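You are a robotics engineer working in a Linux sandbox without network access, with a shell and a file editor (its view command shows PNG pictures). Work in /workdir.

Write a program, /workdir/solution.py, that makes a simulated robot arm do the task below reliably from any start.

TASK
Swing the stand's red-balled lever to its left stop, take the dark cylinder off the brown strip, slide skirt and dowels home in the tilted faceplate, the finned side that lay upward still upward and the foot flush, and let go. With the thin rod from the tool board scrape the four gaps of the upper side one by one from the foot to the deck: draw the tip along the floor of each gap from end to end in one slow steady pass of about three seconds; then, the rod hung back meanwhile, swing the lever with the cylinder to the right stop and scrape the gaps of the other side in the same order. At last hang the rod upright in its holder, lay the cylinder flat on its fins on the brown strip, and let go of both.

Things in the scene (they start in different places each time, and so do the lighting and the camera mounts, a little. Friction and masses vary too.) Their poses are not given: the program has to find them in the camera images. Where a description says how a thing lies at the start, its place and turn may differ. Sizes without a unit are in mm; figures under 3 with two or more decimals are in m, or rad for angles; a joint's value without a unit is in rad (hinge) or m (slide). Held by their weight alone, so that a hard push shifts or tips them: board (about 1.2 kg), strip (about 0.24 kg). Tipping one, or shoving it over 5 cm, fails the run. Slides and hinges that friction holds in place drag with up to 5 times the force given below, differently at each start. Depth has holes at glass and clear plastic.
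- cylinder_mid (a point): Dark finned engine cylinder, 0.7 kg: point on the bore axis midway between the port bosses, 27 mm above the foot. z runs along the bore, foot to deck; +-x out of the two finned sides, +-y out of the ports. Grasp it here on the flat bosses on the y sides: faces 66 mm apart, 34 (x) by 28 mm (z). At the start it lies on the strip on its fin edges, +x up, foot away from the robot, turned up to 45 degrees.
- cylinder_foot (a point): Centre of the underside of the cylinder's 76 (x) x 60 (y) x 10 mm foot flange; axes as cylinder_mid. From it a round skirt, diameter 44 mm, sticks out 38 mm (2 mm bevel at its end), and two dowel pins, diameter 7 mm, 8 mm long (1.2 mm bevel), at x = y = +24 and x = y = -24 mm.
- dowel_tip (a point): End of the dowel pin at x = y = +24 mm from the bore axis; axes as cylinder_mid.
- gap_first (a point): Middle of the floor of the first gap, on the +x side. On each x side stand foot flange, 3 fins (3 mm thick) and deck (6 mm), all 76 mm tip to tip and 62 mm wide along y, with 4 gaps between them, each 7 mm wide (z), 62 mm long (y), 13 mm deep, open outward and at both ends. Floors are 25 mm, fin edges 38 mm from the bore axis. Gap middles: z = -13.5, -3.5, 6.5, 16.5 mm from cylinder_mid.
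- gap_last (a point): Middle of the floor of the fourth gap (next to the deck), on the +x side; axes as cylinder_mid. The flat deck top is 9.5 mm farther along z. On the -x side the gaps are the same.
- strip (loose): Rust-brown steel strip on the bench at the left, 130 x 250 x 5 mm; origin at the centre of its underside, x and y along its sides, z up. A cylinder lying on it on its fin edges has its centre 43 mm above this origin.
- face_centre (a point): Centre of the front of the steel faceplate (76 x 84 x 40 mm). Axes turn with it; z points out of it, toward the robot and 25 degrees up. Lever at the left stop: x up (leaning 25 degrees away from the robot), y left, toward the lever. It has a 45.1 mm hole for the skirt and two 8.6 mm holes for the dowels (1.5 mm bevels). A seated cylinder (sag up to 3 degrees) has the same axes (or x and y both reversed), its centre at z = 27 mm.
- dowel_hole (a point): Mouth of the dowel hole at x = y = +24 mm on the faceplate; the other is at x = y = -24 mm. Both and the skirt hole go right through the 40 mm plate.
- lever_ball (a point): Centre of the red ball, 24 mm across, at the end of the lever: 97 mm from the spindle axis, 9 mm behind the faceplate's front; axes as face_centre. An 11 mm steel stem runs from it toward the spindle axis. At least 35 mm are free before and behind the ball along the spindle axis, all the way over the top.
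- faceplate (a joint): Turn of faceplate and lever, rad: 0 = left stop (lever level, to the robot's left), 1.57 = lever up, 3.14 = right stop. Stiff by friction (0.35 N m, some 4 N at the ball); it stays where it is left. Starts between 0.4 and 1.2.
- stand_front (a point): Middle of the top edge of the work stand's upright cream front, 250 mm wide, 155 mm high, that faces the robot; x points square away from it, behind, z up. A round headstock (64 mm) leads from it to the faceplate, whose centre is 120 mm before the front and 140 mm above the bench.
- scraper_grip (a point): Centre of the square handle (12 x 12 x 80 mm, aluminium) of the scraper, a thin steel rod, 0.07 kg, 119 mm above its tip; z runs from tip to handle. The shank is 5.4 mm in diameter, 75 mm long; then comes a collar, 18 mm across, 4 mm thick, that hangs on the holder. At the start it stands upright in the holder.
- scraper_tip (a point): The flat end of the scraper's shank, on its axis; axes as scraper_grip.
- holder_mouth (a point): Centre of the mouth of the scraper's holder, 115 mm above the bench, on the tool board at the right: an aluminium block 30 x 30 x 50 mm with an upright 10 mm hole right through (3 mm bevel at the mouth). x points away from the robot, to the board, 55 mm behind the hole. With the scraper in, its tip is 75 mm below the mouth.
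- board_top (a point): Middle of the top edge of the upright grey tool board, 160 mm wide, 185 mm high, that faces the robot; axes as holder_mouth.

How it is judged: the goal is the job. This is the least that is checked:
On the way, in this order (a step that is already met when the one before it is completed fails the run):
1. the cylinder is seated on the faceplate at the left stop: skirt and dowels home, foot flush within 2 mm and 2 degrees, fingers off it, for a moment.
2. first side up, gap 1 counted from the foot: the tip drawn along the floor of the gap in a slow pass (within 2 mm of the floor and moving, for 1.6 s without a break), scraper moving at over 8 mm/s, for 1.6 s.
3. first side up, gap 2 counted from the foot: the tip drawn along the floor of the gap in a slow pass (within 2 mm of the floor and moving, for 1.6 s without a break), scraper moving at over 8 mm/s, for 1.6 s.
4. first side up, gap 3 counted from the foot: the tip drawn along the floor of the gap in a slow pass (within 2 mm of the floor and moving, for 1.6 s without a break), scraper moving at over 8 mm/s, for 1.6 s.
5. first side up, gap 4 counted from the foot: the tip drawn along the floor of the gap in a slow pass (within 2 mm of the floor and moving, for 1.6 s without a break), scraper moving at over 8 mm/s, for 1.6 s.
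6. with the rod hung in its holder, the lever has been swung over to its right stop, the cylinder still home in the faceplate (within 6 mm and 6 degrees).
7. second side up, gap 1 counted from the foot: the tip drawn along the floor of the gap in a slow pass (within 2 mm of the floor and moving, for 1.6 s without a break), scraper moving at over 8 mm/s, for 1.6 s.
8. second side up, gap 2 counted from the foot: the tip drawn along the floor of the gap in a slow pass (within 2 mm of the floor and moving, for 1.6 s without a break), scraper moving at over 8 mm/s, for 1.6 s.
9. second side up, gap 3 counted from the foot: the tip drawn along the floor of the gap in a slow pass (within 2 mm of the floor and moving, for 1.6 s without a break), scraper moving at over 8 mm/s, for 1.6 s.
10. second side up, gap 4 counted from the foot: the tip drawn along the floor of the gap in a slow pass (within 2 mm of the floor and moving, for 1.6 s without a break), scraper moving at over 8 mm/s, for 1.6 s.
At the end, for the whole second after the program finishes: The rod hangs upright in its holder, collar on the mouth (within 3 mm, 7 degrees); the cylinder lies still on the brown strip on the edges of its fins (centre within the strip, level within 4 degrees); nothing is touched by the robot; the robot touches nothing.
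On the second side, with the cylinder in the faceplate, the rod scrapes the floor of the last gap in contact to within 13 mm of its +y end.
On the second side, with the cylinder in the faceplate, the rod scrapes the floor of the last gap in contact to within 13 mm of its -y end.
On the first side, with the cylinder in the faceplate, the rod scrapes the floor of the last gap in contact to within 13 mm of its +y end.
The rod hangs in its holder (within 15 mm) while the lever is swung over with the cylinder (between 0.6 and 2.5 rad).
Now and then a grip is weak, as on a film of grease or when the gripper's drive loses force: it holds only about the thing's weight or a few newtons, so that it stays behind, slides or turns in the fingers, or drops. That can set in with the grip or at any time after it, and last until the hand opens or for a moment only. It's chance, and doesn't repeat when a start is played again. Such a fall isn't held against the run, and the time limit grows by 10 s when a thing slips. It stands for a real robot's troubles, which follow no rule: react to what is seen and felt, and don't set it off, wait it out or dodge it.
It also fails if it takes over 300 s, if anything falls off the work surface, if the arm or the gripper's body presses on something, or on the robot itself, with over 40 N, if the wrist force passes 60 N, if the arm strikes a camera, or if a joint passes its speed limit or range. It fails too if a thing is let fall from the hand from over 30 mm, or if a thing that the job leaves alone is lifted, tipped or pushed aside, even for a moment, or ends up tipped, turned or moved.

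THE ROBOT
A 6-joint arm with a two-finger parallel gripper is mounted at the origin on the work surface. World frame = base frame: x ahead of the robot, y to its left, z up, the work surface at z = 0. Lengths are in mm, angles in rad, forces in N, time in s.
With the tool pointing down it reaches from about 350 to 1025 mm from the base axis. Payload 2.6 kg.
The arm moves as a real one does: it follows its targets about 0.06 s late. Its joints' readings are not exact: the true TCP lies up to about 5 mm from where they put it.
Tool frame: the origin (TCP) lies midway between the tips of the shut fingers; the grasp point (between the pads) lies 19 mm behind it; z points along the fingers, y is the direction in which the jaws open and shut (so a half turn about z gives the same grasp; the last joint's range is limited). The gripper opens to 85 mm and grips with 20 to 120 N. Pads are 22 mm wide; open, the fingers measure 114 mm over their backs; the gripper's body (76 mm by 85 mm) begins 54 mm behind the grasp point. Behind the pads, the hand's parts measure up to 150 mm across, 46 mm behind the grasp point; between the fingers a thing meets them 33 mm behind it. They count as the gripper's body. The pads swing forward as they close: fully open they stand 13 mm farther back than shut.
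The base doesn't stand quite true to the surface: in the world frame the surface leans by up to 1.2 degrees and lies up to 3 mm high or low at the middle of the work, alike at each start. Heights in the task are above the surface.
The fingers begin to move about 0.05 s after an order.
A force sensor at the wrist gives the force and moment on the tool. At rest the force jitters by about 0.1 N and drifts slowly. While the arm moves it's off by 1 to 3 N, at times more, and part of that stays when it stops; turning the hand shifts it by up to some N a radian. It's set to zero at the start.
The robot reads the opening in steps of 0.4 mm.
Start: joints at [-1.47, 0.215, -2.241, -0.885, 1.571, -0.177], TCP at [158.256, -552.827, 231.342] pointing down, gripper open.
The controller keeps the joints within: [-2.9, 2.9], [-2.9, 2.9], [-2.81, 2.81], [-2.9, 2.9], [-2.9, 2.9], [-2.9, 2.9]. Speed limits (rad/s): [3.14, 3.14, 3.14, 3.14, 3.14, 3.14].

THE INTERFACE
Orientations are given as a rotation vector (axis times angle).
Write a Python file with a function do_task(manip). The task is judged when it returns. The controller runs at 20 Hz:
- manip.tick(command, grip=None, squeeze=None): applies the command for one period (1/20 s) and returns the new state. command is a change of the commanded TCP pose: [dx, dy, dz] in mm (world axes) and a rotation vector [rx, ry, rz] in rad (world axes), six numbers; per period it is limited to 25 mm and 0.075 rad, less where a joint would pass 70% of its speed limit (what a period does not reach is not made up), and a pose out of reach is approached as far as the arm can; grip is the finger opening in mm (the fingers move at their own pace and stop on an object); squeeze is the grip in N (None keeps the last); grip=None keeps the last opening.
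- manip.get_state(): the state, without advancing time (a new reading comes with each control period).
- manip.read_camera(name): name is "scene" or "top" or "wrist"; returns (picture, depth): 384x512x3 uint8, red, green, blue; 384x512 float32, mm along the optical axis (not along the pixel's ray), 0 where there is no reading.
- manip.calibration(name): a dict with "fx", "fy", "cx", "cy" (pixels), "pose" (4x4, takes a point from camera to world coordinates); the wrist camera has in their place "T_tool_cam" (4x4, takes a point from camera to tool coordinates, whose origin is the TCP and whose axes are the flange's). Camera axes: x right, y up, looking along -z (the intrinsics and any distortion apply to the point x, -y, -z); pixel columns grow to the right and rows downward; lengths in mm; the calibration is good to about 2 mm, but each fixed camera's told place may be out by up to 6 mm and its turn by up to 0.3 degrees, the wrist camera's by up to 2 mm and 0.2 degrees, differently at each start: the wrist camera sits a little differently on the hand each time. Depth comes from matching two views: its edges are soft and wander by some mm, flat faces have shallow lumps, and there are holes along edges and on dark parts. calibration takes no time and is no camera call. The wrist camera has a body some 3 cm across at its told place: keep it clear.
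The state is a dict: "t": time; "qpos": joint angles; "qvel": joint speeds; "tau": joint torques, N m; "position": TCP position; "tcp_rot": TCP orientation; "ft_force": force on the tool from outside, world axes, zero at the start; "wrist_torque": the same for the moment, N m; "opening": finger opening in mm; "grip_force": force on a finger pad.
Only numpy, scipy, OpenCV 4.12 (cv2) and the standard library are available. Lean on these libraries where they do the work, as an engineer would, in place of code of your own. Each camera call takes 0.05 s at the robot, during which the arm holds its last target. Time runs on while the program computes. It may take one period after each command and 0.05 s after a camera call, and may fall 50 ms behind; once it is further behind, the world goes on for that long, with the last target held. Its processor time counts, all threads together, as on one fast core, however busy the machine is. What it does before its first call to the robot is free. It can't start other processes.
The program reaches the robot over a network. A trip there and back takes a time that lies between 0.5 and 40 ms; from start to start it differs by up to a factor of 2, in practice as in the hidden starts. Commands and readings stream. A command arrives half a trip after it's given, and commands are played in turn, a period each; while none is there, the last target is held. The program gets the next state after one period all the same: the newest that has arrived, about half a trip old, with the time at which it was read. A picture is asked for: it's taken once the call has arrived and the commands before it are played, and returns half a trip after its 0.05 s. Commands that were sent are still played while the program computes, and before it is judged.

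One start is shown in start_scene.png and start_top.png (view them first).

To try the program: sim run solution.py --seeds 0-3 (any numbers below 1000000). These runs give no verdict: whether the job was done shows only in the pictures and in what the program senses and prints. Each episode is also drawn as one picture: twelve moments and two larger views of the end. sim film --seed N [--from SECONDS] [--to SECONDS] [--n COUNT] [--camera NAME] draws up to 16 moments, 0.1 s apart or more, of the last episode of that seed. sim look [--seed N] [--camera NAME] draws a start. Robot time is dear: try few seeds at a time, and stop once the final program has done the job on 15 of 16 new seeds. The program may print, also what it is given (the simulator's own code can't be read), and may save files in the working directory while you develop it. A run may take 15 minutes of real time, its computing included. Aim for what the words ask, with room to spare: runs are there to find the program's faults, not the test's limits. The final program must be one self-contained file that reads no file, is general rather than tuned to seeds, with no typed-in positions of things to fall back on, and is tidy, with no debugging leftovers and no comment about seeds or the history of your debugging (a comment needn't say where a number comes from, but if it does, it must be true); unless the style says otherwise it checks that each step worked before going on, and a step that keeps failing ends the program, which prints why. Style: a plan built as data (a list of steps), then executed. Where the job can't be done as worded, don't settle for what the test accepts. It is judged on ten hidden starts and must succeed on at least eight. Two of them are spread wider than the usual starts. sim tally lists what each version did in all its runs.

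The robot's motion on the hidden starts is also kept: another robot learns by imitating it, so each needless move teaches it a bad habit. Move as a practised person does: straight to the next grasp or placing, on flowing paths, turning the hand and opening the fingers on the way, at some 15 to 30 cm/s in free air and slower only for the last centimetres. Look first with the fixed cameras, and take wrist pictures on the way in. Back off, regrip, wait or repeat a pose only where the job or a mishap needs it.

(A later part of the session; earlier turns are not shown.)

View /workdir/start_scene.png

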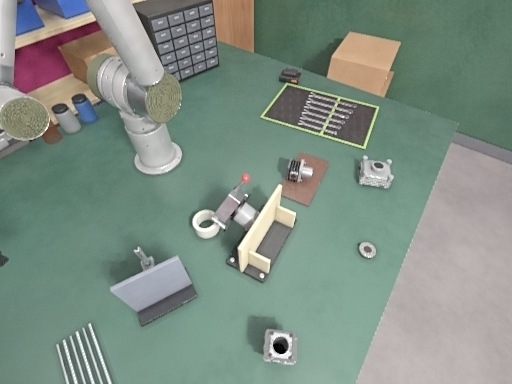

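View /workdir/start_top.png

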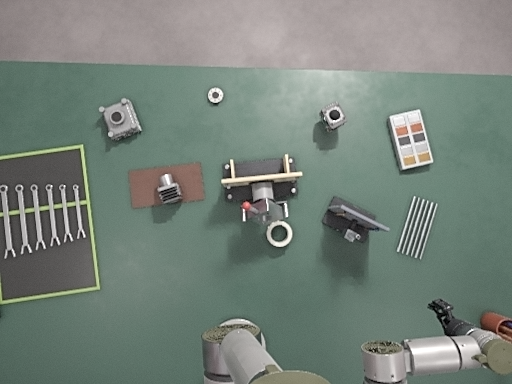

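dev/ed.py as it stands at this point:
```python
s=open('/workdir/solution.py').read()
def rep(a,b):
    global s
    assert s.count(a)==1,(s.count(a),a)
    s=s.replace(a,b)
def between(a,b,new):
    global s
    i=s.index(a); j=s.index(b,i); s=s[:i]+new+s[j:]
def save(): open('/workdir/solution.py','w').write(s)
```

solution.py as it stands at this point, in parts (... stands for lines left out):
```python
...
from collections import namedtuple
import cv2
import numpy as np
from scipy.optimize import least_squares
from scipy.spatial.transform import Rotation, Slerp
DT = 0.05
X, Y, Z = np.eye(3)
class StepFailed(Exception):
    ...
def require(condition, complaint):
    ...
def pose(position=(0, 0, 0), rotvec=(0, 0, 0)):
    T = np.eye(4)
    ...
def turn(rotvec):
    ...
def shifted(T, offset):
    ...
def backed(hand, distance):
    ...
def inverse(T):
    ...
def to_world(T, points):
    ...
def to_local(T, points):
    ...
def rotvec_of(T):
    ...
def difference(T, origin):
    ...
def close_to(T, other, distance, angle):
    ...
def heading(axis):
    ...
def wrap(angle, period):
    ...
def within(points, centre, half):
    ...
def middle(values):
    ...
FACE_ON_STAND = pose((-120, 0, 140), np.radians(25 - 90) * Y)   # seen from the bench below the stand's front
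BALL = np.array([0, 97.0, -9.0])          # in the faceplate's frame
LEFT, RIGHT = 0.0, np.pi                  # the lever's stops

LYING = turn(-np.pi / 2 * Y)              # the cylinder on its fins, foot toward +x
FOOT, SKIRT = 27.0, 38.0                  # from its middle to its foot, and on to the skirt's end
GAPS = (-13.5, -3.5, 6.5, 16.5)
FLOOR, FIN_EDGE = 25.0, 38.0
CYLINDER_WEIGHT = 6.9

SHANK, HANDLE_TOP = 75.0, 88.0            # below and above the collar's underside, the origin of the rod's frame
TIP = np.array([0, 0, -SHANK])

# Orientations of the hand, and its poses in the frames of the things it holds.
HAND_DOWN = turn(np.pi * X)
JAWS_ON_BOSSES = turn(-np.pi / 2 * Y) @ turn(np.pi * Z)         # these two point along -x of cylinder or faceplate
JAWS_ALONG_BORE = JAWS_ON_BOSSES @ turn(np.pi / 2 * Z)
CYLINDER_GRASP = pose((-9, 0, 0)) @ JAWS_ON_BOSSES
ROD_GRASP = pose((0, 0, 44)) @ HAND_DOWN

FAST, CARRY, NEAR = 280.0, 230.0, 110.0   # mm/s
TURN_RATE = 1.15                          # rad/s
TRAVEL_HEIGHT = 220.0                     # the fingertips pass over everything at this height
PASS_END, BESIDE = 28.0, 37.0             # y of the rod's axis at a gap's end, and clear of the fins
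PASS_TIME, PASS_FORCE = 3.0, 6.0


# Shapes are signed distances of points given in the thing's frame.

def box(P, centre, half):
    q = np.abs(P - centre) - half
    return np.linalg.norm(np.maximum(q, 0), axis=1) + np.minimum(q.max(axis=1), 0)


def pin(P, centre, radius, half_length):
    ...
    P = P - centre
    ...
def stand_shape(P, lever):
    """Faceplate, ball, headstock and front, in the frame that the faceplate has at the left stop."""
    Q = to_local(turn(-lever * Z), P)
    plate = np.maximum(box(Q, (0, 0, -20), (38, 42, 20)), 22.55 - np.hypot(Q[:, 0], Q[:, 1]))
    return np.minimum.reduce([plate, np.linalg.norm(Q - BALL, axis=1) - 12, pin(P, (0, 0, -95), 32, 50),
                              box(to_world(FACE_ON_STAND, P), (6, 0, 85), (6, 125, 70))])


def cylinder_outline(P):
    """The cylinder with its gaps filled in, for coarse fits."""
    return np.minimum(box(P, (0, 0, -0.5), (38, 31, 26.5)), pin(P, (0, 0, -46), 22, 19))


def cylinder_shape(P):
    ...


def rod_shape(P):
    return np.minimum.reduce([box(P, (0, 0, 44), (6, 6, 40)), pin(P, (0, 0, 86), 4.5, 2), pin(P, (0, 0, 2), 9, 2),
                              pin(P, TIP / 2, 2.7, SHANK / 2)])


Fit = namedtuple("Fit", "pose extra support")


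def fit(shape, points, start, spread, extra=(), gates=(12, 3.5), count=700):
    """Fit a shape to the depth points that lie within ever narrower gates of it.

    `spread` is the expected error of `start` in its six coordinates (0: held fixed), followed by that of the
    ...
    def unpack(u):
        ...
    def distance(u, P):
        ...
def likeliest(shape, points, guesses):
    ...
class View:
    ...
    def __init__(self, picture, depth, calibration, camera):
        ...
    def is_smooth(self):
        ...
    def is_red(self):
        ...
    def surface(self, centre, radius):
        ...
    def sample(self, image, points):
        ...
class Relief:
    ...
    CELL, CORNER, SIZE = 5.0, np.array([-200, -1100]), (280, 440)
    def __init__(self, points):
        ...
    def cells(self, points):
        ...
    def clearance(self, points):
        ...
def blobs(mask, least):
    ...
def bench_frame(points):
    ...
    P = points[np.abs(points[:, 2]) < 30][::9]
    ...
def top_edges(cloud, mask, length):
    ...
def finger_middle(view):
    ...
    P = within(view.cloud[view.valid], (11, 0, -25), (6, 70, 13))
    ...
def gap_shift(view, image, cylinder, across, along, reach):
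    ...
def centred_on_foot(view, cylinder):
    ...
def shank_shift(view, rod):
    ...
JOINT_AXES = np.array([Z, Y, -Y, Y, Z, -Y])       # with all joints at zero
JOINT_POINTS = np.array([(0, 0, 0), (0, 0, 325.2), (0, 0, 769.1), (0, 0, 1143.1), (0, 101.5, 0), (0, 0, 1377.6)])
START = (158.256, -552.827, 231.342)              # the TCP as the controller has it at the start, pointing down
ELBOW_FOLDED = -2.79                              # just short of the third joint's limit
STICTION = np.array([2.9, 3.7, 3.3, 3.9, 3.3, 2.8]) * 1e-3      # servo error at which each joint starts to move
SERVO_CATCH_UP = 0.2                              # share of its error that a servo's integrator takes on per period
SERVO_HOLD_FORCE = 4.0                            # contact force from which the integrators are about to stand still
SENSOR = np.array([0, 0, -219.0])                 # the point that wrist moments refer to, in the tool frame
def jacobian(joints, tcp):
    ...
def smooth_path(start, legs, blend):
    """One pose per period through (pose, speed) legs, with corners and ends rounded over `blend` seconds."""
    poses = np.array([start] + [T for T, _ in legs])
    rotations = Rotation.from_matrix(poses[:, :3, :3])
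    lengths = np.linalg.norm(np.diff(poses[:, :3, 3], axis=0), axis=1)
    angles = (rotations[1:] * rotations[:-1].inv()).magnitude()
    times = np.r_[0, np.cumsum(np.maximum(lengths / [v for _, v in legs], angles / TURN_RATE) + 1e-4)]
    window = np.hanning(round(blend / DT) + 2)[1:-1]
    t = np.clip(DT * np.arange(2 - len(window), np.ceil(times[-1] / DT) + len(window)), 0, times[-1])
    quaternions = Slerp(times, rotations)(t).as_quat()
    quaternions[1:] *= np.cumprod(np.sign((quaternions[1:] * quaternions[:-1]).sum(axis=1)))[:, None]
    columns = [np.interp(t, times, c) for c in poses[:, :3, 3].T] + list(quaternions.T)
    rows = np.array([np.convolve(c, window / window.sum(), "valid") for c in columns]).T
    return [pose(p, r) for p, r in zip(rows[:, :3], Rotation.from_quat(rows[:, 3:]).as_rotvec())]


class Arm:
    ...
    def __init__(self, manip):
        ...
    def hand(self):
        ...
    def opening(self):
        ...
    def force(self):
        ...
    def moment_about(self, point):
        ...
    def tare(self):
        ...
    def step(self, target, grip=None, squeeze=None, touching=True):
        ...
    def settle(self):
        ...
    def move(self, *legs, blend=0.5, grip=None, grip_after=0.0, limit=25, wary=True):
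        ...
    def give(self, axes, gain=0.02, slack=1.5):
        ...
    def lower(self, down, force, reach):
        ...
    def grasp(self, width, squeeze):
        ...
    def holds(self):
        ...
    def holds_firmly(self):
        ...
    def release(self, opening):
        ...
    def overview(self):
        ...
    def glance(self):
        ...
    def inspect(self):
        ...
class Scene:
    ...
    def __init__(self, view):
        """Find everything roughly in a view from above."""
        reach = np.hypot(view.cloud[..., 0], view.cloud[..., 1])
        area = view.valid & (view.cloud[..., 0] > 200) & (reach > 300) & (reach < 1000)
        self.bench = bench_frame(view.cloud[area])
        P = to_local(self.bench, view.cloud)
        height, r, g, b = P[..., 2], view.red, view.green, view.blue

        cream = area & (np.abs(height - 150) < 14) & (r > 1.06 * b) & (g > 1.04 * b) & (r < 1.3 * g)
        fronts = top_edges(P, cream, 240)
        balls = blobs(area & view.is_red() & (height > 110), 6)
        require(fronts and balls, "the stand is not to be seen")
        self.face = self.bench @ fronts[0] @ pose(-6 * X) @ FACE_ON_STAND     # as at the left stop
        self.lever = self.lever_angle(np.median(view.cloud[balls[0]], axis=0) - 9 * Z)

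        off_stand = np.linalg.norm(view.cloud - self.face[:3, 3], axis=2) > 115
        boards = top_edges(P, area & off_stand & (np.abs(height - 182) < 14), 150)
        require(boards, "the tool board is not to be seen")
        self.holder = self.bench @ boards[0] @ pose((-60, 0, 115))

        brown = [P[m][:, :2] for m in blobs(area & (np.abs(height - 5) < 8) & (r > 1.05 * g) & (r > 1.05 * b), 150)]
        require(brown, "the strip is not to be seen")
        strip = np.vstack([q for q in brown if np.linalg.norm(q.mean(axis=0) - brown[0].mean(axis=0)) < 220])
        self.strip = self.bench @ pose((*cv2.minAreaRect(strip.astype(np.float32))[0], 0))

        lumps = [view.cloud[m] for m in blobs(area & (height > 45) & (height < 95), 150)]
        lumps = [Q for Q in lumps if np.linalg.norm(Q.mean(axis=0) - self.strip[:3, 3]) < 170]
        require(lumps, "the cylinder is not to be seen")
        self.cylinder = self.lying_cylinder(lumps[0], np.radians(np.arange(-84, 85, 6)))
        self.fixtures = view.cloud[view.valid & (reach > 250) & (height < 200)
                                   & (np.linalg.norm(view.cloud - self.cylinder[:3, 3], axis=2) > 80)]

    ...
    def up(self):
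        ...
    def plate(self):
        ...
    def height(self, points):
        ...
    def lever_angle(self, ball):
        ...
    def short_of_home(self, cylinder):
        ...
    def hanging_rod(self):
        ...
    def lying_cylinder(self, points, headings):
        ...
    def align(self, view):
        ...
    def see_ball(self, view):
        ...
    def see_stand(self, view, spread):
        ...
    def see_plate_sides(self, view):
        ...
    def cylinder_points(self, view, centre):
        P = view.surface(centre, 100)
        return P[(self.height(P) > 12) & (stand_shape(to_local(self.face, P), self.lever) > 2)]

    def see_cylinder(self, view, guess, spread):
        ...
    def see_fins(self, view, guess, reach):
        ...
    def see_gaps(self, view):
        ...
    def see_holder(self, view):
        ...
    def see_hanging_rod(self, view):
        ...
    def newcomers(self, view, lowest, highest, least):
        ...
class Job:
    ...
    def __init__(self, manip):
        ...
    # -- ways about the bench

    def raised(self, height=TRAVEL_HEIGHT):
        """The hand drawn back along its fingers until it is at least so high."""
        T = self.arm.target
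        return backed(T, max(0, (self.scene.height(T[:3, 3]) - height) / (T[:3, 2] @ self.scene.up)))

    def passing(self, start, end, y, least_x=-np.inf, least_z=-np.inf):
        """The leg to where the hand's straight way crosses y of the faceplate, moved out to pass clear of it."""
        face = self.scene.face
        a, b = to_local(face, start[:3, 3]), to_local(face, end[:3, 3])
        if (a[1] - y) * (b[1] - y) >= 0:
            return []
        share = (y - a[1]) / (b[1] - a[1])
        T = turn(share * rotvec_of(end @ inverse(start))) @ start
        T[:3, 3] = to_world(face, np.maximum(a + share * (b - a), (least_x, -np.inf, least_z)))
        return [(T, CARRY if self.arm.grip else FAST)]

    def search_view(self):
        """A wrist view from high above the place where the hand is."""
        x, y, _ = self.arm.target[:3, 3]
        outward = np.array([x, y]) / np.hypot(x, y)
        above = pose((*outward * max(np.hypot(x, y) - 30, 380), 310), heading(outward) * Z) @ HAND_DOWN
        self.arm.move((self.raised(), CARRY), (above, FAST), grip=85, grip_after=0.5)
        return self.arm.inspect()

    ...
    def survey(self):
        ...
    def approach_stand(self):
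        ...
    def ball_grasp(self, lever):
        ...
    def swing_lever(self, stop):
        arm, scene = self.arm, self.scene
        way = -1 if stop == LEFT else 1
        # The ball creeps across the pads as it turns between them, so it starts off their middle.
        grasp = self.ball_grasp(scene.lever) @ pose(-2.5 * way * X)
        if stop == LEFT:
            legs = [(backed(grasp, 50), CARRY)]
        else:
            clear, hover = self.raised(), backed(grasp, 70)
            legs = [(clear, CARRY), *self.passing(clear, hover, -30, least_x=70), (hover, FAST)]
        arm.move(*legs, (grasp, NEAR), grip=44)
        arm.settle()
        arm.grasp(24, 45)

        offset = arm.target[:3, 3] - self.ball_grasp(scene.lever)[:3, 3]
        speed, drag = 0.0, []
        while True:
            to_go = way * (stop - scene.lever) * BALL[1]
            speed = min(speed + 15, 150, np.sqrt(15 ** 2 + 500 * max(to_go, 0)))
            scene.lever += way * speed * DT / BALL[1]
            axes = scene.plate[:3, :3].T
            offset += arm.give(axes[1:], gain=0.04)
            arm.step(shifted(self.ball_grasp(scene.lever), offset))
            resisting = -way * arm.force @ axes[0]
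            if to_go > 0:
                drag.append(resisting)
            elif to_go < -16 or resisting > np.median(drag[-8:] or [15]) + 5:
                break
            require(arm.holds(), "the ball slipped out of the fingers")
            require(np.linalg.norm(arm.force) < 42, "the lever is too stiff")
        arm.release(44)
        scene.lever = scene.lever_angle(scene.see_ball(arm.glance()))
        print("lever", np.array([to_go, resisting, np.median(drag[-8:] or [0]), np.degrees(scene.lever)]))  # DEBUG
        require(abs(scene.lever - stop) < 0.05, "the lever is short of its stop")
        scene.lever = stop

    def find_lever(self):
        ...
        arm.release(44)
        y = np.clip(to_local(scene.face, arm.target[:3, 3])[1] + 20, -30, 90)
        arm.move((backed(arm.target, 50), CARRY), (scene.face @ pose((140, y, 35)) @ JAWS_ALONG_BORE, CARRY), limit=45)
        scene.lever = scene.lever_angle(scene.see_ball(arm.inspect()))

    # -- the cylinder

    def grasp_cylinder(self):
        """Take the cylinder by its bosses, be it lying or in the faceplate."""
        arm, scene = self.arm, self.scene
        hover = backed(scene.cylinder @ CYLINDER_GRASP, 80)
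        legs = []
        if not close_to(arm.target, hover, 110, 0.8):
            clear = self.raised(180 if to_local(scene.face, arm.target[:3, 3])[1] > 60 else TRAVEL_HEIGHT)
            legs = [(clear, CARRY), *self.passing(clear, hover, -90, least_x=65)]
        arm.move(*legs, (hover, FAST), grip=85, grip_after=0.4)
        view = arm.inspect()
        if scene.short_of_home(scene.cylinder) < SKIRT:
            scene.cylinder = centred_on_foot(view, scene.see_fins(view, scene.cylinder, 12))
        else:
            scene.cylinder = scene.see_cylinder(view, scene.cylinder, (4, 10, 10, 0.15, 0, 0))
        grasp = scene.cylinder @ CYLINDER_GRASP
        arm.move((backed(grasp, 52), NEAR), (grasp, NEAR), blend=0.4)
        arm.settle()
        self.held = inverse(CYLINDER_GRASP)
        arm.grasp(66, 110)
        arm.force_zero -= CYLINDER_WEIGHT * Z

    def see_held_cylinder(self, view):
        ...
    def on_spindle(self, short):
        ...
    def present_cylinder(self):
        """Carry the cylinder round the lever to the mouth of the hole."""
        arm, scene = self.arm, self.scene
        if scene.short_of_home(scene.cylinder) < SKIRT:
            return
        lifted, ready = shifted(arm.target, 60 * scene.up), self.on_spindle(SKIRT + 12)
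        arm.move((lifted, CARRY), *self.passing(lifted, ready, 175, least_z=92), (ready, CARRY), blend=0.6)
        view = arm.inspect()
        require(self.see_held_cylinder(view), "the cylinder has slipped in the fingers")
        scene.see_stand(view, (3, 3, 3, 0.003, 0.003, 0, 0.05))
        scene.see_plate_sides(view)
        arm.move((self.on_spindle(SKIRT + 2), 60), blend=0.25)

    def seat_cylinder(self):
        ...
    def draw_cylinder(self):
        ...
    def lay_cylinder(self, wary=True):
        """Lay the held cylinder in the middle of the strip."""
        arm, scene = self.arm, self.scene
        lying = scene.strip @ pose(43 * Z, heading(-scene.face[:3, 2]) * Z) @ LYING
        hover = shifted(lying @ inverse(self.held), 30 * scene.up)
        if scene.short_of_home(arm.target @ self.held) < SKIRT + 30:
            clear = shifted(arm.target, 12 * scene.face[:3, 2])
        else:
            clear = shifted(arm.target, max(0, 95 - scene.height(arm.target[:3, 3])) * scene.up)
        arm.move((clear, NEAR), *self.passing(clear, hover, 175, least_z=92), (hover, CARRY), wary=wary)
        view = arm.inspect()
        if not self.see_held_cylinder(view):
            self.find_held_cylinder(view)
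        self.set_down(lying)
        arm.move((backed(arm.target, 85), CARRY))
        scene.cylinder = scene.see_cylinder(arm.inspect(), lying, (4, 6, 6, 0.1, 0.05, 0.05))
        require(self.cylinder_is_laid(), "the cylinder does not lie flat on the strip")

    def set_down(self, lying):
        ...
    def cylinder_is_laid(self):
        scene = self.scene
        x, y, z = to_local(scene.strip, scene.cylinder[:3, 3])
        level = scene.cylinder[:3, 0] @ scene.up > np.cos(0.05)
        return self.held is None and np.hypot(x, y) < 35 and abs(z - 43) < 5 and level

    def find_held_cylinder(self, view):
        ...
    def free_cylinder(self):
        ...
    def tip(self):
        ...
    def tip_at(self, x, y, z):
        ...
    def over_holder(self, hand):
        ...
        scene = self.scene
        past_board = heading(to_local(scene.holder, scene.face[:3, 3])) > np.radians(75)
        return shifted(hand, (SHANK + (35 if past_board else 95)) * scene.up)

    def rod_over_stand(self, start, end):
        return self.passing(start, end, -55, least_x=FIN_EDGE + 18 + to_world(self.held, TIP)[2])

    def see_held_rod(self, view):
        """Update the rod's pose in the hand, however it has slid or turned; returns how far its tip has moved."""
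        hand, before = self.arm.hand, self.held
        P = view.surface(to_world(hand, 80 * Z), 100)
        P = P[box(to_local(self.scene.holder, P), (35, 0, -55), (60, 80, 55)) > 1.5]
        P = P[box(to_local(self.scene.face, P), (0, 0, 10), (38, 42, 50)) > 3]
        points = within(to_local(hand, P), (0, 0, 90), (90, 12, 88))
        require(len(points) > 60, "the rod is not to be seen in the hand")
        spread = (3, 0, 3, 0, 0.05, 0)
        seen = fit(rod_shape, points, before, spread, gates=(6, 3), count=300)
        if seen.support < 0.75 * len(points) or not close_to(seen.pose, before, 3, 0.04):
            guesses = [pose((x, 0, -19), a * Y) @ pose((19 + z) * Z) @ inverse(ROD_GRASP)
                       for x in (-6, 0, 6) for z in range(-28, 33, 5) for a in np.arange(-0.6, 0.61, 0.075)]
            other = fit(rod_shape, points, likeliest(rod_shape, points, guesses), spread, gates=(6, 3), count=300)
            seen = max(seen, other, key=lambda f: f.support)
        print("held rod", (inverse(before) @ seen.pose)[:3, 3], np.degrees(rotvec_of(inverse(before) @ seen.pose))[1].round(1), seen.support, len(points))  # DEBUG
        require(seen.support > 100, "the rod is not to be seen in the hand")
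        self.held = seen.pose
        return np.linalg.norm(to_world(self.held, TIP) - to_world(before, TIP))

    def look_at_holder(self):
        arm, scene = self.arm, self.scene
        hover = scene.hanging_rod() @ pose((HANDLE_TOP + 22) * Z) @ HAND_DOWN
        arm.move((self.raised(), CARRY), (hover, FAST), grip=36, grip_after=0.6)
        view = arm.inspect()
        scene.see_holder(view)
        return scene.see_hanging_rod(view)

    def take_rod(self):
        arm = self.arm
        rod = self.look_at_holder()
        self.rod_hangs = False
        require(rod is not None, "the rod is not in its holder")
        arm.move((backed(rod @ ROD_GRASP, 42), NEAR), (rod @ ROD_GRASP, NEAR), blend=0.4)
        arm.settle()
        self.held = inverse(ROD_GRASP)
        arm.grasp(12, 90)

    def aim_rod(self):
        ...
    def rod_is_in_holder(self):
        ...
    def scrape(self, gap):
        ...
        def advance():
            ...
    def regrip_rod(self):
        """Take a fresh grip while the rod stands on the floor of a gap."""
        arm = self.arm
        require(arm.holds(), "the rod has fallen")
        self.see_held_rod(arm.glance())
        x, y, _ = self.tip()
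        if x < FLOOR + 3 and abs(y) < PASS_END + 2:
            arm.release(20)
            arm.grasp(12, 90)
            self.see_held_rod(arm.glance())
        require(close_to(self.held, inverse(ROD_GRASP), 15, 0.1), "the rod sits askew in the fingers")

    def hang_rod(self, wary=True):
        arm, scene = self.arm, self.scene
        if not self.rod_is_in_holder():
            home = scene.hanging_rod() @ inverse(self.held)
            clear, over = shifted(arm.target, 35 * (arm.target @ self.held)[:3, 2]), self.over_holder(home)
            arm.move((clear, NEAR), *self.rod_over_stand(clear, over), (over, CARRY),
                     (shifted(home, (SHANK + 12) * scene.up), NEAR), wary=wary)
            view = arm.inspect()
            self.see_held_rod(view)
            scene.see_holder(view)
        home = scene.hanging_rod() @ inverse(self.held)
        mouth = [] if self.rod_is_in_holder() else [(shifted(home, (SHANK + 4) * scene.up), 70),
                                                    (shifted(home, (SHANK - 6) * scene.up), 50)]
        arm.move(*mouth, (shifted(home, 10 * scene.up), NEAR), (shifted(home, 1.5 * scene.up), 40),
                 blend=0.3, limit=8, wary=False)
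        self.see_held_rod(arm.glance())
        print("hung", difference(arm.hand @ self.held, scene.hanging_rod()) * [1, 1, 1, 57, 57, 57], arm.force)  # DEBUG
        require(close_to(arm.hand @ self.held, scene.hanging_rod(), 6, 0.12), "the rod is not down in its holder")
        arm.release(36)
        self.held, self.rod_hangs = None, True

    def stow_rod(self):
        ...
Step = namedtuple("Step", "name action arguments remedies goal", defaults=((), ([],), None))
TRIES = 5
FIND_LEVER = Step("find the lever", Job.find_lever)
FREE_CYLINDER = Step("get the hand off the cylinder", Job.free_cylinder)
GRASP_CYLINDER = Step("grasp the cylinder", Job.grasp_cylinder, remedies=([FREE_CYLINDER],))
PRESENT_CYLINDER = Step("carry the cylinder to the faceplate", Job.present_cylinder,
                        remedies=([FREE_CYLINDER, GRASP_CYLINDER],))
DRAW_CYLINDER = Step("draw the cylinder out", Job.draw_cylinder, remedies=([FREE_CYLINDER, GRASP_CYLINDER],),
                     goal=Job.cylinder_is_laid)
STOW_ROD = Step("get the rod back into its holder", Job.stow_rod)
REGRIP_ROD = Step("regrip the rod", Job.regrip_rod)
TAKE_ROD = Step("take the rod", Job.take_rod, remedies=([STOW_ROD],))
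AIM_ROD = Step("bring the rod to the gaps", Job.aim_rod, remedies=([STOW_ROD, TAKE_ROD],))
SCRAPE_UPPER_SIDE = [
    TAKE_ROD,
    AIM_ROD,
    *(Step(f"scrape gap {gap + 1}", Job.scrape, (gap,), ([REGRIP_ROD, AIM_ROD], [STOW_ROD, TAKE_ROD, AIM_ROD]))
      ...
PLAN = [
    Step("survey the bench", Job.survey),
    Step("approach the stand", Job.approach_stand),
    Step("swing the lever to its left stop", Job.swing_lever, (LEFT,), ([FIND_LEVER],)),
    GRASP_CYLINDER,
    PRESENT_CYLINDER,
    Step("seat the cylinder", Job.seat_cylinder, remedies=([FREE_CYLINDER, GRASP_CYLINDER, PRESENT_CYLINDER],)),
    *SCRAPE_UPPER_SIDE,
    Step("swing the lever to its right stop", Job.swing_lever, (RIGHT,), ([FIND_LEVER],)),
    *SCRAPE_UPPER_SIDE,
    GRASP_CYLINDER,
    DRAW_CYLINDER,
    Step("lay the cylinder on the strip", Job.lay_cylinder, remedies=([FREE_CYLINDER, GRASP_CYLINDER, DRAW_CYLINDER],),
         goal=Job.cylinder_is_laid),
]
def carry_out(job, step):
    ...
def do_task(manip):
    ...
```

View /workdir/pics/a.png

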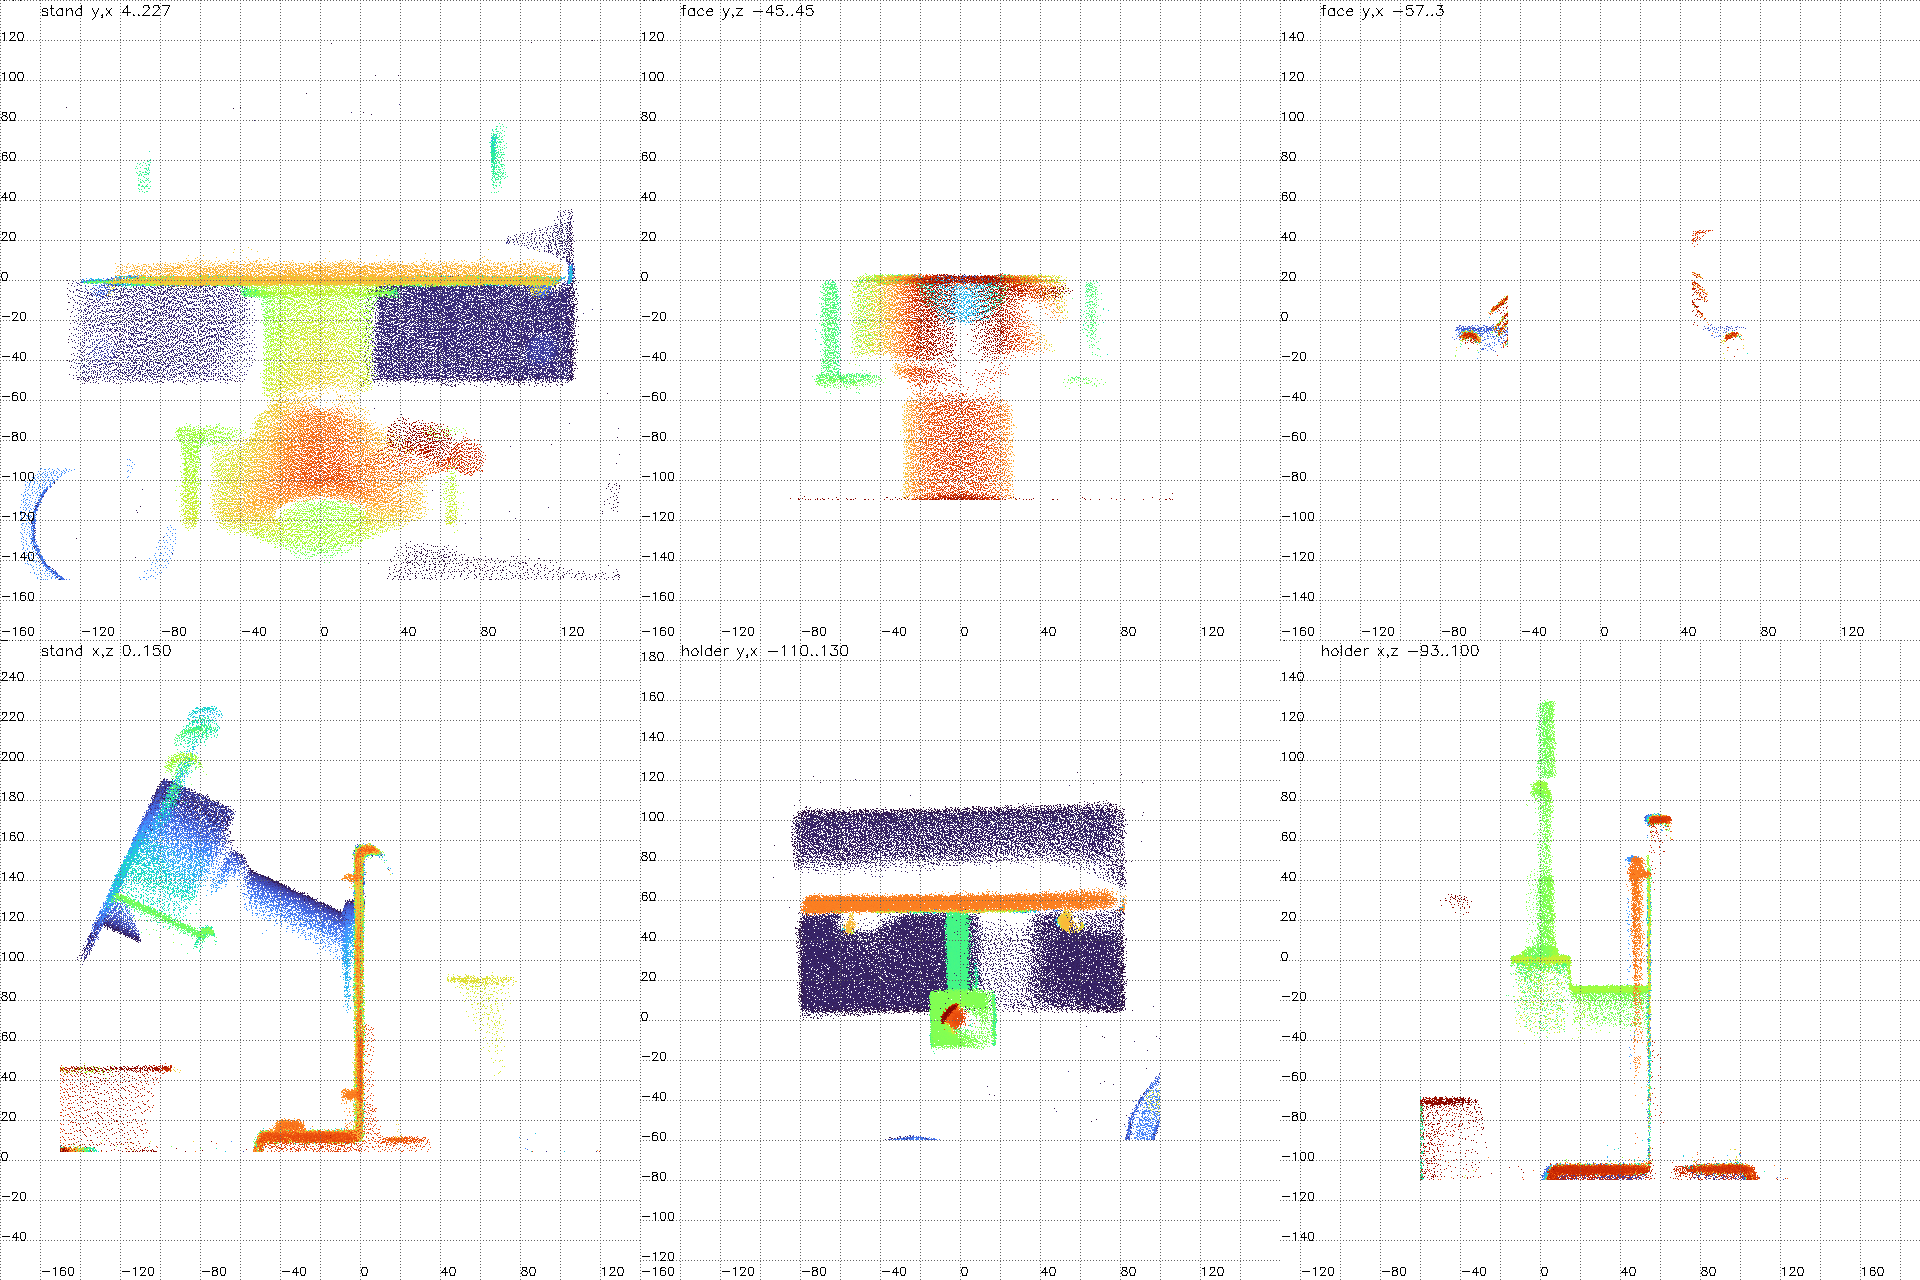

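```bash
cd /workdir/dev && cat > x3.py <<'E'

import pickle, zlib
def do_task(m):
    c=m.calibration('top'); r=m.read_camera('top')
    pickle.dump((r,c),open('/workdir/data/top%d.pkl'%(zlib.crc32(np.round(c['pose'][:3,3]).tobytes())%100000),'wb'))
    s=Scene(View(*r,c,c['pose'])); B=inverse(s.face@inverse(FACE_ON_STAND)@pose(-120*X))
    for n,T,a in (('face',s.face,-s.face[:3,2]),('cyl',s.cylinder,-s.cylinder[:3,2]),('strip',s.strip,X),('holder',s.holder,s.holder[:3,0])):
        print(n,T[:2,3].round(),(B@T)[:2,3].round(),round(np.degrees(heading(a))),end=' | ')
    print()
E
cd ..; cat solution.py dev/x3.py > dev/run.py; sim run dev/run.py --seeds 536,553,563,514,512,509,564,570,518,531,545,520,508,511 | grep -E "face|rror"
```

```text
    face [559.  81.] [ 0. -0.] 7 | cyl [525. 224.] [-17. 145.] -38 | strip [509. 216.] [-35. 138.] 0 | holder [ 491. -262.] [-107. -334.] -35 | 
    face [527.  48.] [ 0. -0.] 5 | cyl [467. 172.] [-49. 129.] 5 | strip [469. 242.] [-41. 199.] 0 | holder [ 528. -282.] [ -31. -329.] -37 | 
    face [512. 113.] [0. 0.] 3 | cyl [466. 240.] [-40. 129.] -33 | strip [456. 267.] [-49. 156.] 0 | holder [ 533. -354.] [  -5. -468.] -24 | 
    face [470.  97.] [0. 0.] -2 | cyl [430. 251.] [-46. 152.] -29 | strip [424. 321.] [-56. 222.] 0 | holder [ 587. -252.] [ 130. -345.] -32 | 
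    face [568.  93.] [0. 0.] -5 | cyl [493. 174.] [-83.  73.] -11 | strip [514. 226.] [-67. 126.] 0 | holder [ 599. -145.] [  54. -234.] -26 | 
    face [558. -21.] [0. 0.] 2 | cyl [513. 141.] [-39. 162.] -4 | strip [498. 207.] [-52. 229.] 0 | holder [ 495. -171.] [ -68. -148.] -41 | 
    face [598.  57.] [ 0. -0.] -3 | cyl [504. 193.] [-102.  130.] -31 | strip [509. 250.] [-101.  186.] 0 | holder [ 409. -228.] [-173. -296.] -24 | 
    face [481. 105.] [0. 0.] -6 | cyl [371. 243.] [-123.  126.] 16 | strip [409. 265.] [-89. 152.] 0 | holder [ 553. -235.] [ 106. -331.] -23 | 
    face [441. -49.] [ 0. -0.] 4 | cyl [566. 211.] [142. 250.] 2 | strip [551. 278.] [131. 318.] 0 | holder [ 514. -333.] [  53. -288.] -26 | 
    face [522.  61.] [ 0. -0.] 6 | cyl [591. 313.] [ 94. 243.] -24 | strip [571. 369.] [ 79. 301.] 0 | holder [ 478. -372.] [ -89. -426.] -33 | 
    face [586.  14.] [ 0. -0.] 9 | cyl [482. 261.] [-66. 259.] -36 | strip [515. 206.] [-42. 200.] 0 | holder [ 590. -175.] [ -26. -188.] -33 | 
    face [546. -71.] [-0.  0.] -3 | cyl [551. 199.] [-10. 269.] -25 | strip [543. 249.] [-21. 319.] 0 | holder [ 425. -203.] [-115. -139.] -41 | 
    face [470. 112.] [0. 0.] -7 | cyl [347. 296.] [-144.  167.] -19 | strip [384. 300.] [-107.  175.] 0 | holder [ 424. -291.] [   1. -406.] -40 | 
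    face [422. -81.] [ 0. -0.] 7 | cyl [525. 332.] [152. 396.] 25 | strip [525. 327.] [152. 392.] 0 | holder [ 390. -285.] [ -58. -199.] -34 |
```

```bash
cd /workdir/dev && cp ../solution.py v14.py && python3 - <<'E'
from ed import *
rep('''CYLINDER_GRASP = pose((-9, 0, 0)) @ JAWS_ON_BOSSES
''','')
rep('''TRAVEL_HEIGHT = 220.0                     # the fingertips pass over everything at this height
''','''TRAVEL_HEIGHT = 220.0                     # the fingertips pass over everything at this height
MARGIN = 18.0                             # room that the hand and its load keep from things in passing
''')
rep('''# Shapes are signed distances''','''def cylinder_grasp(lean):
    """The hand on the bosses, leaning toward the deck, in the cylinder's frame."""
    return pose((10 + 20 * np.tan(lean), 0, 0), -lean * Y) @ JAWS_ON_BOSSES @ pose(19 * Z)


# Shapes are signed distances''')
rep('''    """Faceplate, ball, headstock and front, in the frame that the faceplate has at the left stop."""''',
'''    """Faceplate, ball, headstock and front, in the frame that the faceplate has at the left stop."""''')
rep('''def cylinder_outline(P):''','''def stand_outline(P, lever):
    """The stand with its lever's stem and stops, its base and its back."""
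    Q, B = to_local(turn(-lever * Z), P), to_world(FACE_ON_STAND, P)
    return np.minimum.reduce([stand_shape(P, lever), box(Q, (0, 45, -9), (5, 45, 5)),
                              box(P, (-11, 0, -28), (6, 72, 28)), box(B, (20, 0, 9), (70, 125, 9)),
                              box(B, (45, 0, 60), (35, 100, 60))])


def board_outline(P):
    """The tool board with its tools and the holder, in the holder's frame."""
    return np.minimum(box(P, (54, 0, -22), (11, 82, 93)), box(P, (15, 0, -25), (30, 15, 25)))


def cylinder_outline(P):''')
rep('''Fit = namedtuple(''','''# What moves is covered with spheres: rows of x, y, z and radius.

CYLINDER_SPHERES = np.array([(0, 0, 0, 33), (0, 0, -48, 25),
                             *((x, y, z, 17) for x in (-26, 26) for y in (-19, 19) for z in (-15, 15))], float)
ROD_SPHERES = np.array([(0, 0, 0, 9), *((0, 0, -z, 3) for z in range(18, 73, 18))], float)


def hand_spheres(opening):
    finger = np.array([(0, opening / 2 + 6, -18, 12), (0, opening / 2 + 10, -38, 14), (0, opening / 6 + 43, -65, 18),
                       (0, 36, -85, 22), (18, 0, -90, 22)])
    body = [(0, 0, -z, 43) for z in range(115, 230, 35)]
    camera = [(52, 10, -150, 18), (84, 13, -144, 22)]
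    return np.vstack([finger, finger * (-1, -1, 1, 1), body, camera])


Fit = namedtuple(''')
rep('''    return [pose(p, r) for p, r in zip(rows[:, :3], Rotation.from_quat(rows[:, 3:]).as_rotvec())]
''','''    path = np.tile(np.eye(4), (len(rows), 1, 1))
    path[:, :3, 3], path[:, :3, :3] = rows[:, :3], Rotation.from_quat(rows[:, 3:]).as_matrix()
    return path
''')
between('''    def passing(''','''    def search_view''','''    def room(self, hands):
        """For each pose of the hand, the distance from it and its load to the nearest of the standing things."""
        scene, hands = self.scene, np.asarray(hands)
        things = [(lambda P: stand_outline(P, scene.lever), scene.face), (board_outline, scene.holder)]
        if self.rod_hangs:
            things.append((rod_shape, scene.holder))
        if self.load is not CYLINDER_SPHERES:
            things.append((cylinder_outline, scene.cylinder))
        spheres = hand_spheres(12 if self.load is ROD_SPHERES else 85)
        if self.load is not None:
            spheres = np.vstack([spheres, np.c_[to_world(self.held, self.load[:, :3]), self.load[:, 3]]])
        points = (spheres[:, :3] @ hands[:, :3, :3].transpose(0, 2, 1) + hands[:, None, :3, 3]).reshape(-1, 3)
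        distance = np.minimum.reduce([shape(to_local(T, points)) for shape, T in things])
        return (distance.reshape(len(hands), -1) - spheres[:, 3]).min(axis=1)

    def way(self, start, end):
        """The legs of the shortest way, straight or with one bend, that leaves room to the standing things."""
        speed = FAST if self.load is None else CARRY
        a, b, ends = start[:3, 3], end[:3, 3], self.room([start, end])
        behind, left, up = (self.scene.face @ inverse(FACE_ON_STAND))[:3, :3].T
        sides = [up, -behind, left, 0.7 * (up - behind), 0.7 * (left - behind)]
        bends = [a + share * (b - a) + out * side for share in (0.1, 0.3, 0.5, 0.7, 0.9) for side in sides
                 for out in (25, 50, 80, 120, 170)]
        bends.sort(key=lambda p: np.linalg.norm(p - a) + np.linalg.norm(p - b))
        rotvec, tried = rotvec_of(end @ inverse(start)), []
        for p in [(a + b) / 2, *bends]:
            before, after = np.linalg.norm([p - a, p - b], axis=1) + 1e-6
            bend = turn(rotvec * before / (before + after)) @ start
            bend[:3, 3] = p
            legs = [(bend, speed), (end, speed)]
            hands = smooth_path(start, legs, 0.5)[::2]
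            from_ends = np.linalg.norm(hands[:, None, :3, 3] - [a, b], axis=2)
            needed = np.minimum(MARGIN, (ends - 3 + 0.1 * from_ends).min(axis=1))
            tried.append(((self.room(hands) - needed).min(), legs))
            if tried[-1][0] >= 0:
                break
        spare, legs = max(tried, key=lambda t: t[0])
        print("way", len(tried), round(spare, 1), ends)  # DEBUG
        require(spare > -MARGIN / 2, "there is no free way")
        return legs

    def roomiest(self, options, hand_at):
        """The first option in which the hand has room to come and go along its fingers, or else the best."""
        def room(option):
            return min(MARGIN, self.room([backed(hand_at(option), d) for d in range(self.standoff, 81, 10)]).min())
        return max(options, key=room)

''')
save()
E
grep -n "self.held = \|self.held, \|, self.held =\|CYLINDER_GRASP\|passing\|rod_over_stand\|over_holder" ../solution.py
```

```text
117:MARGIN = 18.0                             # room that the hand and its load keep from things in passing
699:        self.held = None          # pose of the thing in the hand, in the tool frame
720:            spheres = np.vstack([spheres, np.c_[to_world(self.held, self.load[:, :3]), self.load[:, 3]]])
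792:            legs = [(clear, CARRY), *self.passing(clear, hover, -30, least_x=70), (hover, FAST)]
831:        hover = backed(scene.cylinder @ CYLINDER_GRASP, 80)
835:            legs = [(clear, CARRY), *self.passing(clear, hover, -90, least_x=65)]
842:        grasp = scene.cylinder @ CYLINDER_GRASP
845:        self.held = inverse(CYLINDER_GRASP)
853:        self.held = inverse(self.arm.hand) @ seen
867:        arm.move((lifted, CARRY), *self.passing(lifted, ready, 175, least_z=92), (ready, CARRY), blend=0.6)
897:        seen = scene.see_fins(arm.glance(), arm.hand @ self.held, 6)
900:        scene.cylinder, self.held = seen, None
922:        arm.move((clear, NEAR), *self.passing(clear, hover, 175, least_z=92), (hover, CARRY), wary=wary)
937:        scene.cylinder, self.held = lying, None
954:        self.held = inverse(hand) @ self.scene.see_cylinder(view, guess, (5, 1, 5, 0.005, 0.2, 0.005))
963:                scene.cylinder, self.held = scene.face @ pose((FOOT + max(short - 3, 0)) * Z), None
975:        arm.grip = self.held = None
994:        return to_local(self.work, to_world(self.arm.hand @ self.held, TIP))
998:        return self.work @ pose((x, y, z)) @ JAWS_ALONG_BORE @ pose(-to_world(self.held, TIP))
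1000:    def over_holder(self, hand):
1006:    def rod_over_stand(self, start, end):
1007:        return self.passing(start, end, -55, least_x=FIN_EDGE + 18 + to_world(self.held, TIP)[2])
1026:        self.held = seen.pose
1027:        return np.linalg.norm(to_world(self.held, TIP) - to_world(before, TIP))
1044:        self.held = inverse(ROD_GRASP)
1053:            out = self.over_holder(arm.target)
1054:            arm.move((out, 170), *self.rod_over_stand(out, hover), (hover, CARRY))
1059:        require(close_to(self.held, inverse(ROD_GRASP), 15, 0.1), "the rod has slipped in the fingers")
1061:        self.held = self.held @ pose(shank_shift(view, arm.hand @ self.held) * Y)
1065:        x, y, z = to_local(self.scene.holder, to_world(self.arm.hand @ self.held, TIP))
1102:        self.held, self.work = held, self.work @ pose((floor - FLOOR) * X)
1114:        require(close_to(self.held, inverse(ROD_GRASP), 15, 0.1), "the rod sits askew in the fingers")
1120:            clear, over = shifted(arm.target, 35 * (arm.target @ self.held)[:3, 2]), self.over_holder(home)
1121:            arm.move((clear, NEAR), *self.rod_over_stand(clear, over), (over, CARRY),
1132:        print("hung", difference(arm.hand @ self.held, scene.hanging_rod()) * [1, 1, 1, 57, 57, 57], arm.force)  # DEBUG
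1133:        require(close_to(arm.hand @ self.held, scene.hanging_rod(), 6, 0.12), "the rod is not down in its holder")
1135:        self.held, self.rod_hangs = None, True
1144:        arm.grip = self.held = None
```

```bash
cd /workdir/dev && python3 - <<'E'
from ed import *
rep('''    def room(self, hands):
        """For each pose of the hand, the distance from it and its load to the nearest of the standing things."""
''','''    @property
    def load(self):
        """The spheres of the thing in the hand, if any."""
        if self.held is not None:
            return CYLINDER_SPHERES if self.arm.grip[0] == BOSSES else ROD_SPHERES

    def room(self, hands, mind_cylinder=True):
        """For each pose of the hand, the distance from it and its load to the nearest of the standing things."""
''')
rep("if self.load is not CYLINDER_SPHERES:","if mind_cylinder and self.load is not CYLINDER_SPHERES:")
between('''    def roomiest(''','''    def search_view''','''    def roomiest(self, hands):
        """Which pose is the first that leaves the hand room to come and go along its fingers, or else the best."""
        return np.argmax([min(MARGIN, self.room([backed(T, d) for d in range(0, 90, 10)], False).min()) for T in hands])

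''')
rep('''FLOOR, FIN_EDGE = 25.0, 38.0
''','''FLOOR, FIN_EDGE = 25.0, 38.0
BOSSES, HANDLE = 66.0, 12.0               # widths between the fingers
''')
s_=None
rep("arm.grasp(66, 110)","arm.grasp(BOSSES, 110)")
import ed
ed.s=ed.s.replace("arm.grasp(12, 90)","arm.grasp(HANDLE, 90)").replace("hand_spheres(12 if","hand_spheres(HANDLE if")
rep('''            clear, hover = self.raised(), backed(grasp, 70)
            legs = [(clear, CARRY), *self.passing(clear, hover, -30, least_x=70), (hover, FAST)]
''','''            clear = self.raised()
            legs = [(clear, CARRY), *self.way(clear, backed(grasp, 70))]
''')
between('''    def grasp_cylinder(''','''        arm.grasp(BOSSES''','''    def cylinder_hold(self):
        """The hand on the cylinder, in its frame: square to it, unless it has to lean away from the stand."""
        scene = self.scene
        leans = [0] if scene.short_of_home(scene.cylinder) < SKIRT else np.radians(np.arange(0, 36, 5))
        return cylinder_grasp(leans[self.roomiest([scene.cylinder @ cylinder_grasp(lean) for lean in leans])])

    def grasp_cylinder(self):
        """Take the cylinder by its bosses, be it lying or in the faceplate."""
        arm, scene = self.arm, self.scene
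        hover = backed(scene.cylinder @ self.cylinder_hold(), 80)
        if close_to(arm.target, hover, 110, 0.3):
            legs = [(hover, CARRY)]
        else:
            clear = self.raised(180 if to_local(scene.face, arm.target[:3, 3])[1] > 60 else TRAVEL_HEIGHT)
            legs = [(clear, CARRY), *self.way(clear, hover)]
        arm.move(*legs, grip=85, grip_after=0.4)
        view = arm.inspect()
        if scene.short_of_home(scene.cylinder) < SKIRT:
            scene.cylinder = centred_on_foot(view, scene.see_fins(view, scene.cylinder, 12))
        else:
            scene.cylinder = scene.see_cylinder(view, scene.cylinder, (4, 10, 10, 0.15, 0, 0))
        hold = self.cylinder_hold()
        grasp = scene.cylinder @ hold
        print("hold", np.degrees(np.arcsin(hold[2, 2])).round(), self.room([backed(grasp, d) for d in range(0, 90, 10)], False).min().round(1))  # DEBUG
        arm.move((backed(grasp, 52), NEAR), (grasp, NEAR), blend=0.4)
        arm.settle()
        self.held = inverse(hold)
''')
rep('''        lifted, ready = shifted(arm.target, 60 * scene.up), self.on_spindle(SKIRT + 12)
        arm.move((lifted, CARRY), *self.passing(lifted, ready, 175, least_z=92), (ready, CARRY), blend=0.6)
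''','''        lifted = backed(arm.target, 40)
        arm.move((lifted, 170), *self.way(lifted, self.on_spindle(SKIRT + 12)))
''')
rep('''        """Lay the held cylinder in the middle of the strip."""
        arm, scene = self.arm, self.scene
        lying = scene.strip @ pose(43 * Z, heading(-scene.face[:3, 2]) * Z) @ LYING
''','''        """Lay the held cylinder on the strip: in the middle, or farther from the stand if room is short there."""
        arm, scene = self.arm, self.scene
        spots = [scene.strip @ pose((x, y, 43)) @ LYING for x, y in ((0, 0), (0, 35), (0, 70), (-18, 70))]
        lying = spots[self.roomiest([T @ inverse(self.held) for T in spots])]
''')
rep('''            clear = shifted(arm.target, max(0, 95 - scene.height(arm.target[:3, 3])) * scene.up)
        arm.move((clear, NEAR), *self.passing(clear, hover, 175, least_z=92), (hover, CARRY), wary=wary)
''','''            clear = self.raised(75)
        arm.move((clear, NEAR), *self.way(clear, hover), wary=wary)
''')
rep("np.hypot(x, y) < 35 and abs(z - 43)","abs(x) < 32 and abs(y) < 85 and abs(z - 43)")
rep('''        self.strip = self.bench @ pose((*cv2.minAreaRect(strip.astype(np.float32))[0], 0))
''','''        centre, _, angle = cv2.minAreaRect(strip.astype(np.float32))
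        self.strip = self.bench @ pose((*centre, 0), wrap(np.radians(angle), np.pi / 2) * Z)
''')
rep("(stand_shape(to_local(self.face, P), self.lever) > 2)","(stand_outline(to_local(self.face, P), self.lever) > 2)")
between('''    def over_holder(''','''    def see_held_rod''','')
rep('''        arm.move((self.raised(), CARRY), (hover, FAST), grip=36, grip_after=0.6)
''','''        clear = self.raised()
        arm.move((clear, CARRY), *self.way(clear, hover), grip=36, grip_after=0.6)
''')
rep('''            out = self.over_holder(arm.target)
            arm.move((out, 170), *self.rod_over_stand(out, hover), (hover, CARRY))
        else:
            arm.move((self.tip_at(FIN_EDGE + 14, *self.tip()[1:]), 60), (hover, NEAR), blend=0.3)
''','''            out = shifted(arm.target, scene.height(scene.holder[:3, 3] + 35 * scene.up) * scene.up)
            arm.move((out, 170), *self.way(out, hover))
        elif np.linalg.norm(self.tip()) < 75:
            arm.move((self.tip_at(FIN_EDGE + 14, *self.tip()[1:]), 60), (hover, NEAR), blend=0.3)
        else:
            arm.move(*self.way(arm.target, hover))
''')
rep('''shifted(arm.target, scene.height(scene.holder[:3, 3] + 35 * scene.up) * scene.up)''','''shifted(self.rod_home(), (SHANK + 35) * scene.up)''')
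rep('''    def see_held_rod(''','''    def rod_home(self):
        """The hand's pose with the held rod hanging in its holder."""
        return self.scene.hanging_rod() @ inverse(self.held)

    def see_held_rod(''')
save()
E
grep -n "def take_rod" -A32 ../solution.py; grep -n "def hang_rod" -A22 ../solution.py
```

```text
1049:    def take_rod(self):
1050-        arm = self.arm
1051-        rod = self.look_at_holder()
1052-        self.rod_hangs = False
1053-        require(rod is not None, "the rod is not in its holder")
1054-        arm.move((backed(rod @ ROD_GRASP, 42), NEAR), (rod @ ROD_GRASP, NEAR), blend=0.4)
1055-        arm.settle()
1056-        self.held = inverse(ROD_GRASP)
1057-        arm.grasp(HANDLE, 90)
1058-
1059-    def aim_rod(self):
1060-        """Bring the rod over the left end of the gaps, where the camera sees both it and them."""
1061-        arm, scene = self.arm, self.scene
1062-        self.work = scene.face @ pose(FOOT * Z)
1063-        hover = self.tip_at(FIN_EDGE + 14, BESIDE, GAPS[0])
1064-        if self.rod_is_in_holder():
1065-            out = shifted(self.rod_home(), (SHANK + 35) * scene.up)
1066-            arm.move((out, 170), *self.way(out, hover))
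1067-        elif np.linalg.norm(self.tip()) < 75:
1068-            arm.move((self.tip_at(FIN_EDGE + 14, *self.tip()[1:]), 60), (hover, NEAR), blend=0.3)
1069-        else:
1070-            arm.move(*self.way(arm.target, hover))
1071-        view = arm.inspect()
1072-        self.see_held_rod(view)
1073-        require(close_to(self.held, inverse(ROD_GRASP), 15, 0.1), "the rod has slipped in the fingers")
1074-        print("shank", round(shank_shift(view, arm.hand @ self.held), 1))  # DEBUG
1075-        self.held = self.held @ pose(shank_shift(view, arm.hand @ self.held) * Y)
1076-        self.work = scene.see_gaps(view)
1077-
1078-    def rod_is_in_holder(self):
1079-        x, y, z = to_local(self.scene.holder, to_world(self.arm.hand @ self.held, TIP))
1080-        return np.hypot(x, y) < 20 and z < 0
1081-
1130:    def hang_rod(self, wary=True):
1131-        arm, scene = self.arm, self.scene
1132-        if not self.rod_is_in_holder():
1133-            home = scene.hanging_rod() @ inverse(self.held)
1134-            clear, over = shifted(arm.target, 35 * (arm.target @ self.held)[:3, 2]), self.over_holder(home)
1135-            arm.move((clear, NEAR), *self.rod_over_stand(clear, over), (over, CARRY),
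1136-                     (shifted(home, (SHANK + 12) * scene.up), NEAR), wary=wary)
1137-            view = arm.inspect()
1138-            self.see_held_rod(view)
1139-            scene.see_holder(view)
1140-        home = scene.hanging_rod() @ inverse(self.held)
1141-        mouth = [] if self.rod_is_in_holder() else [(shifted(home, (SHANK + 4) * scene.up), 70),
1142-                                                    (shifted(home, (SHANK - 6) * scene.up), 50)]
1143-        arm.move(*mouth, (shifted(home, 10 * scene.up), NEAR), (shifted(home, 1.5 * scene.up), 40),
1144-                 blend=0.3, limit=8, wary=False)
1145-        self.see_held_rod(arm.glance())
1146-        print("hung", difference(arm.hand @ self.held, scene.hanging_rod()) * [1, 1, 1, 57, 57, 57], arm.force)  # DEBUG
1147-        require(close_to(arm.hand @ self.held, scene.hanging_rod(), 6, 0.12), "the rod is not down in its holder")
1148-        arm.release(36)
1149-        self.held, self.rod_hangs = None, True
1150-
1151-    def stow_rod(self):
1152-        """After a mishap: have the rod hanging in its holder and the hand off it."""
```

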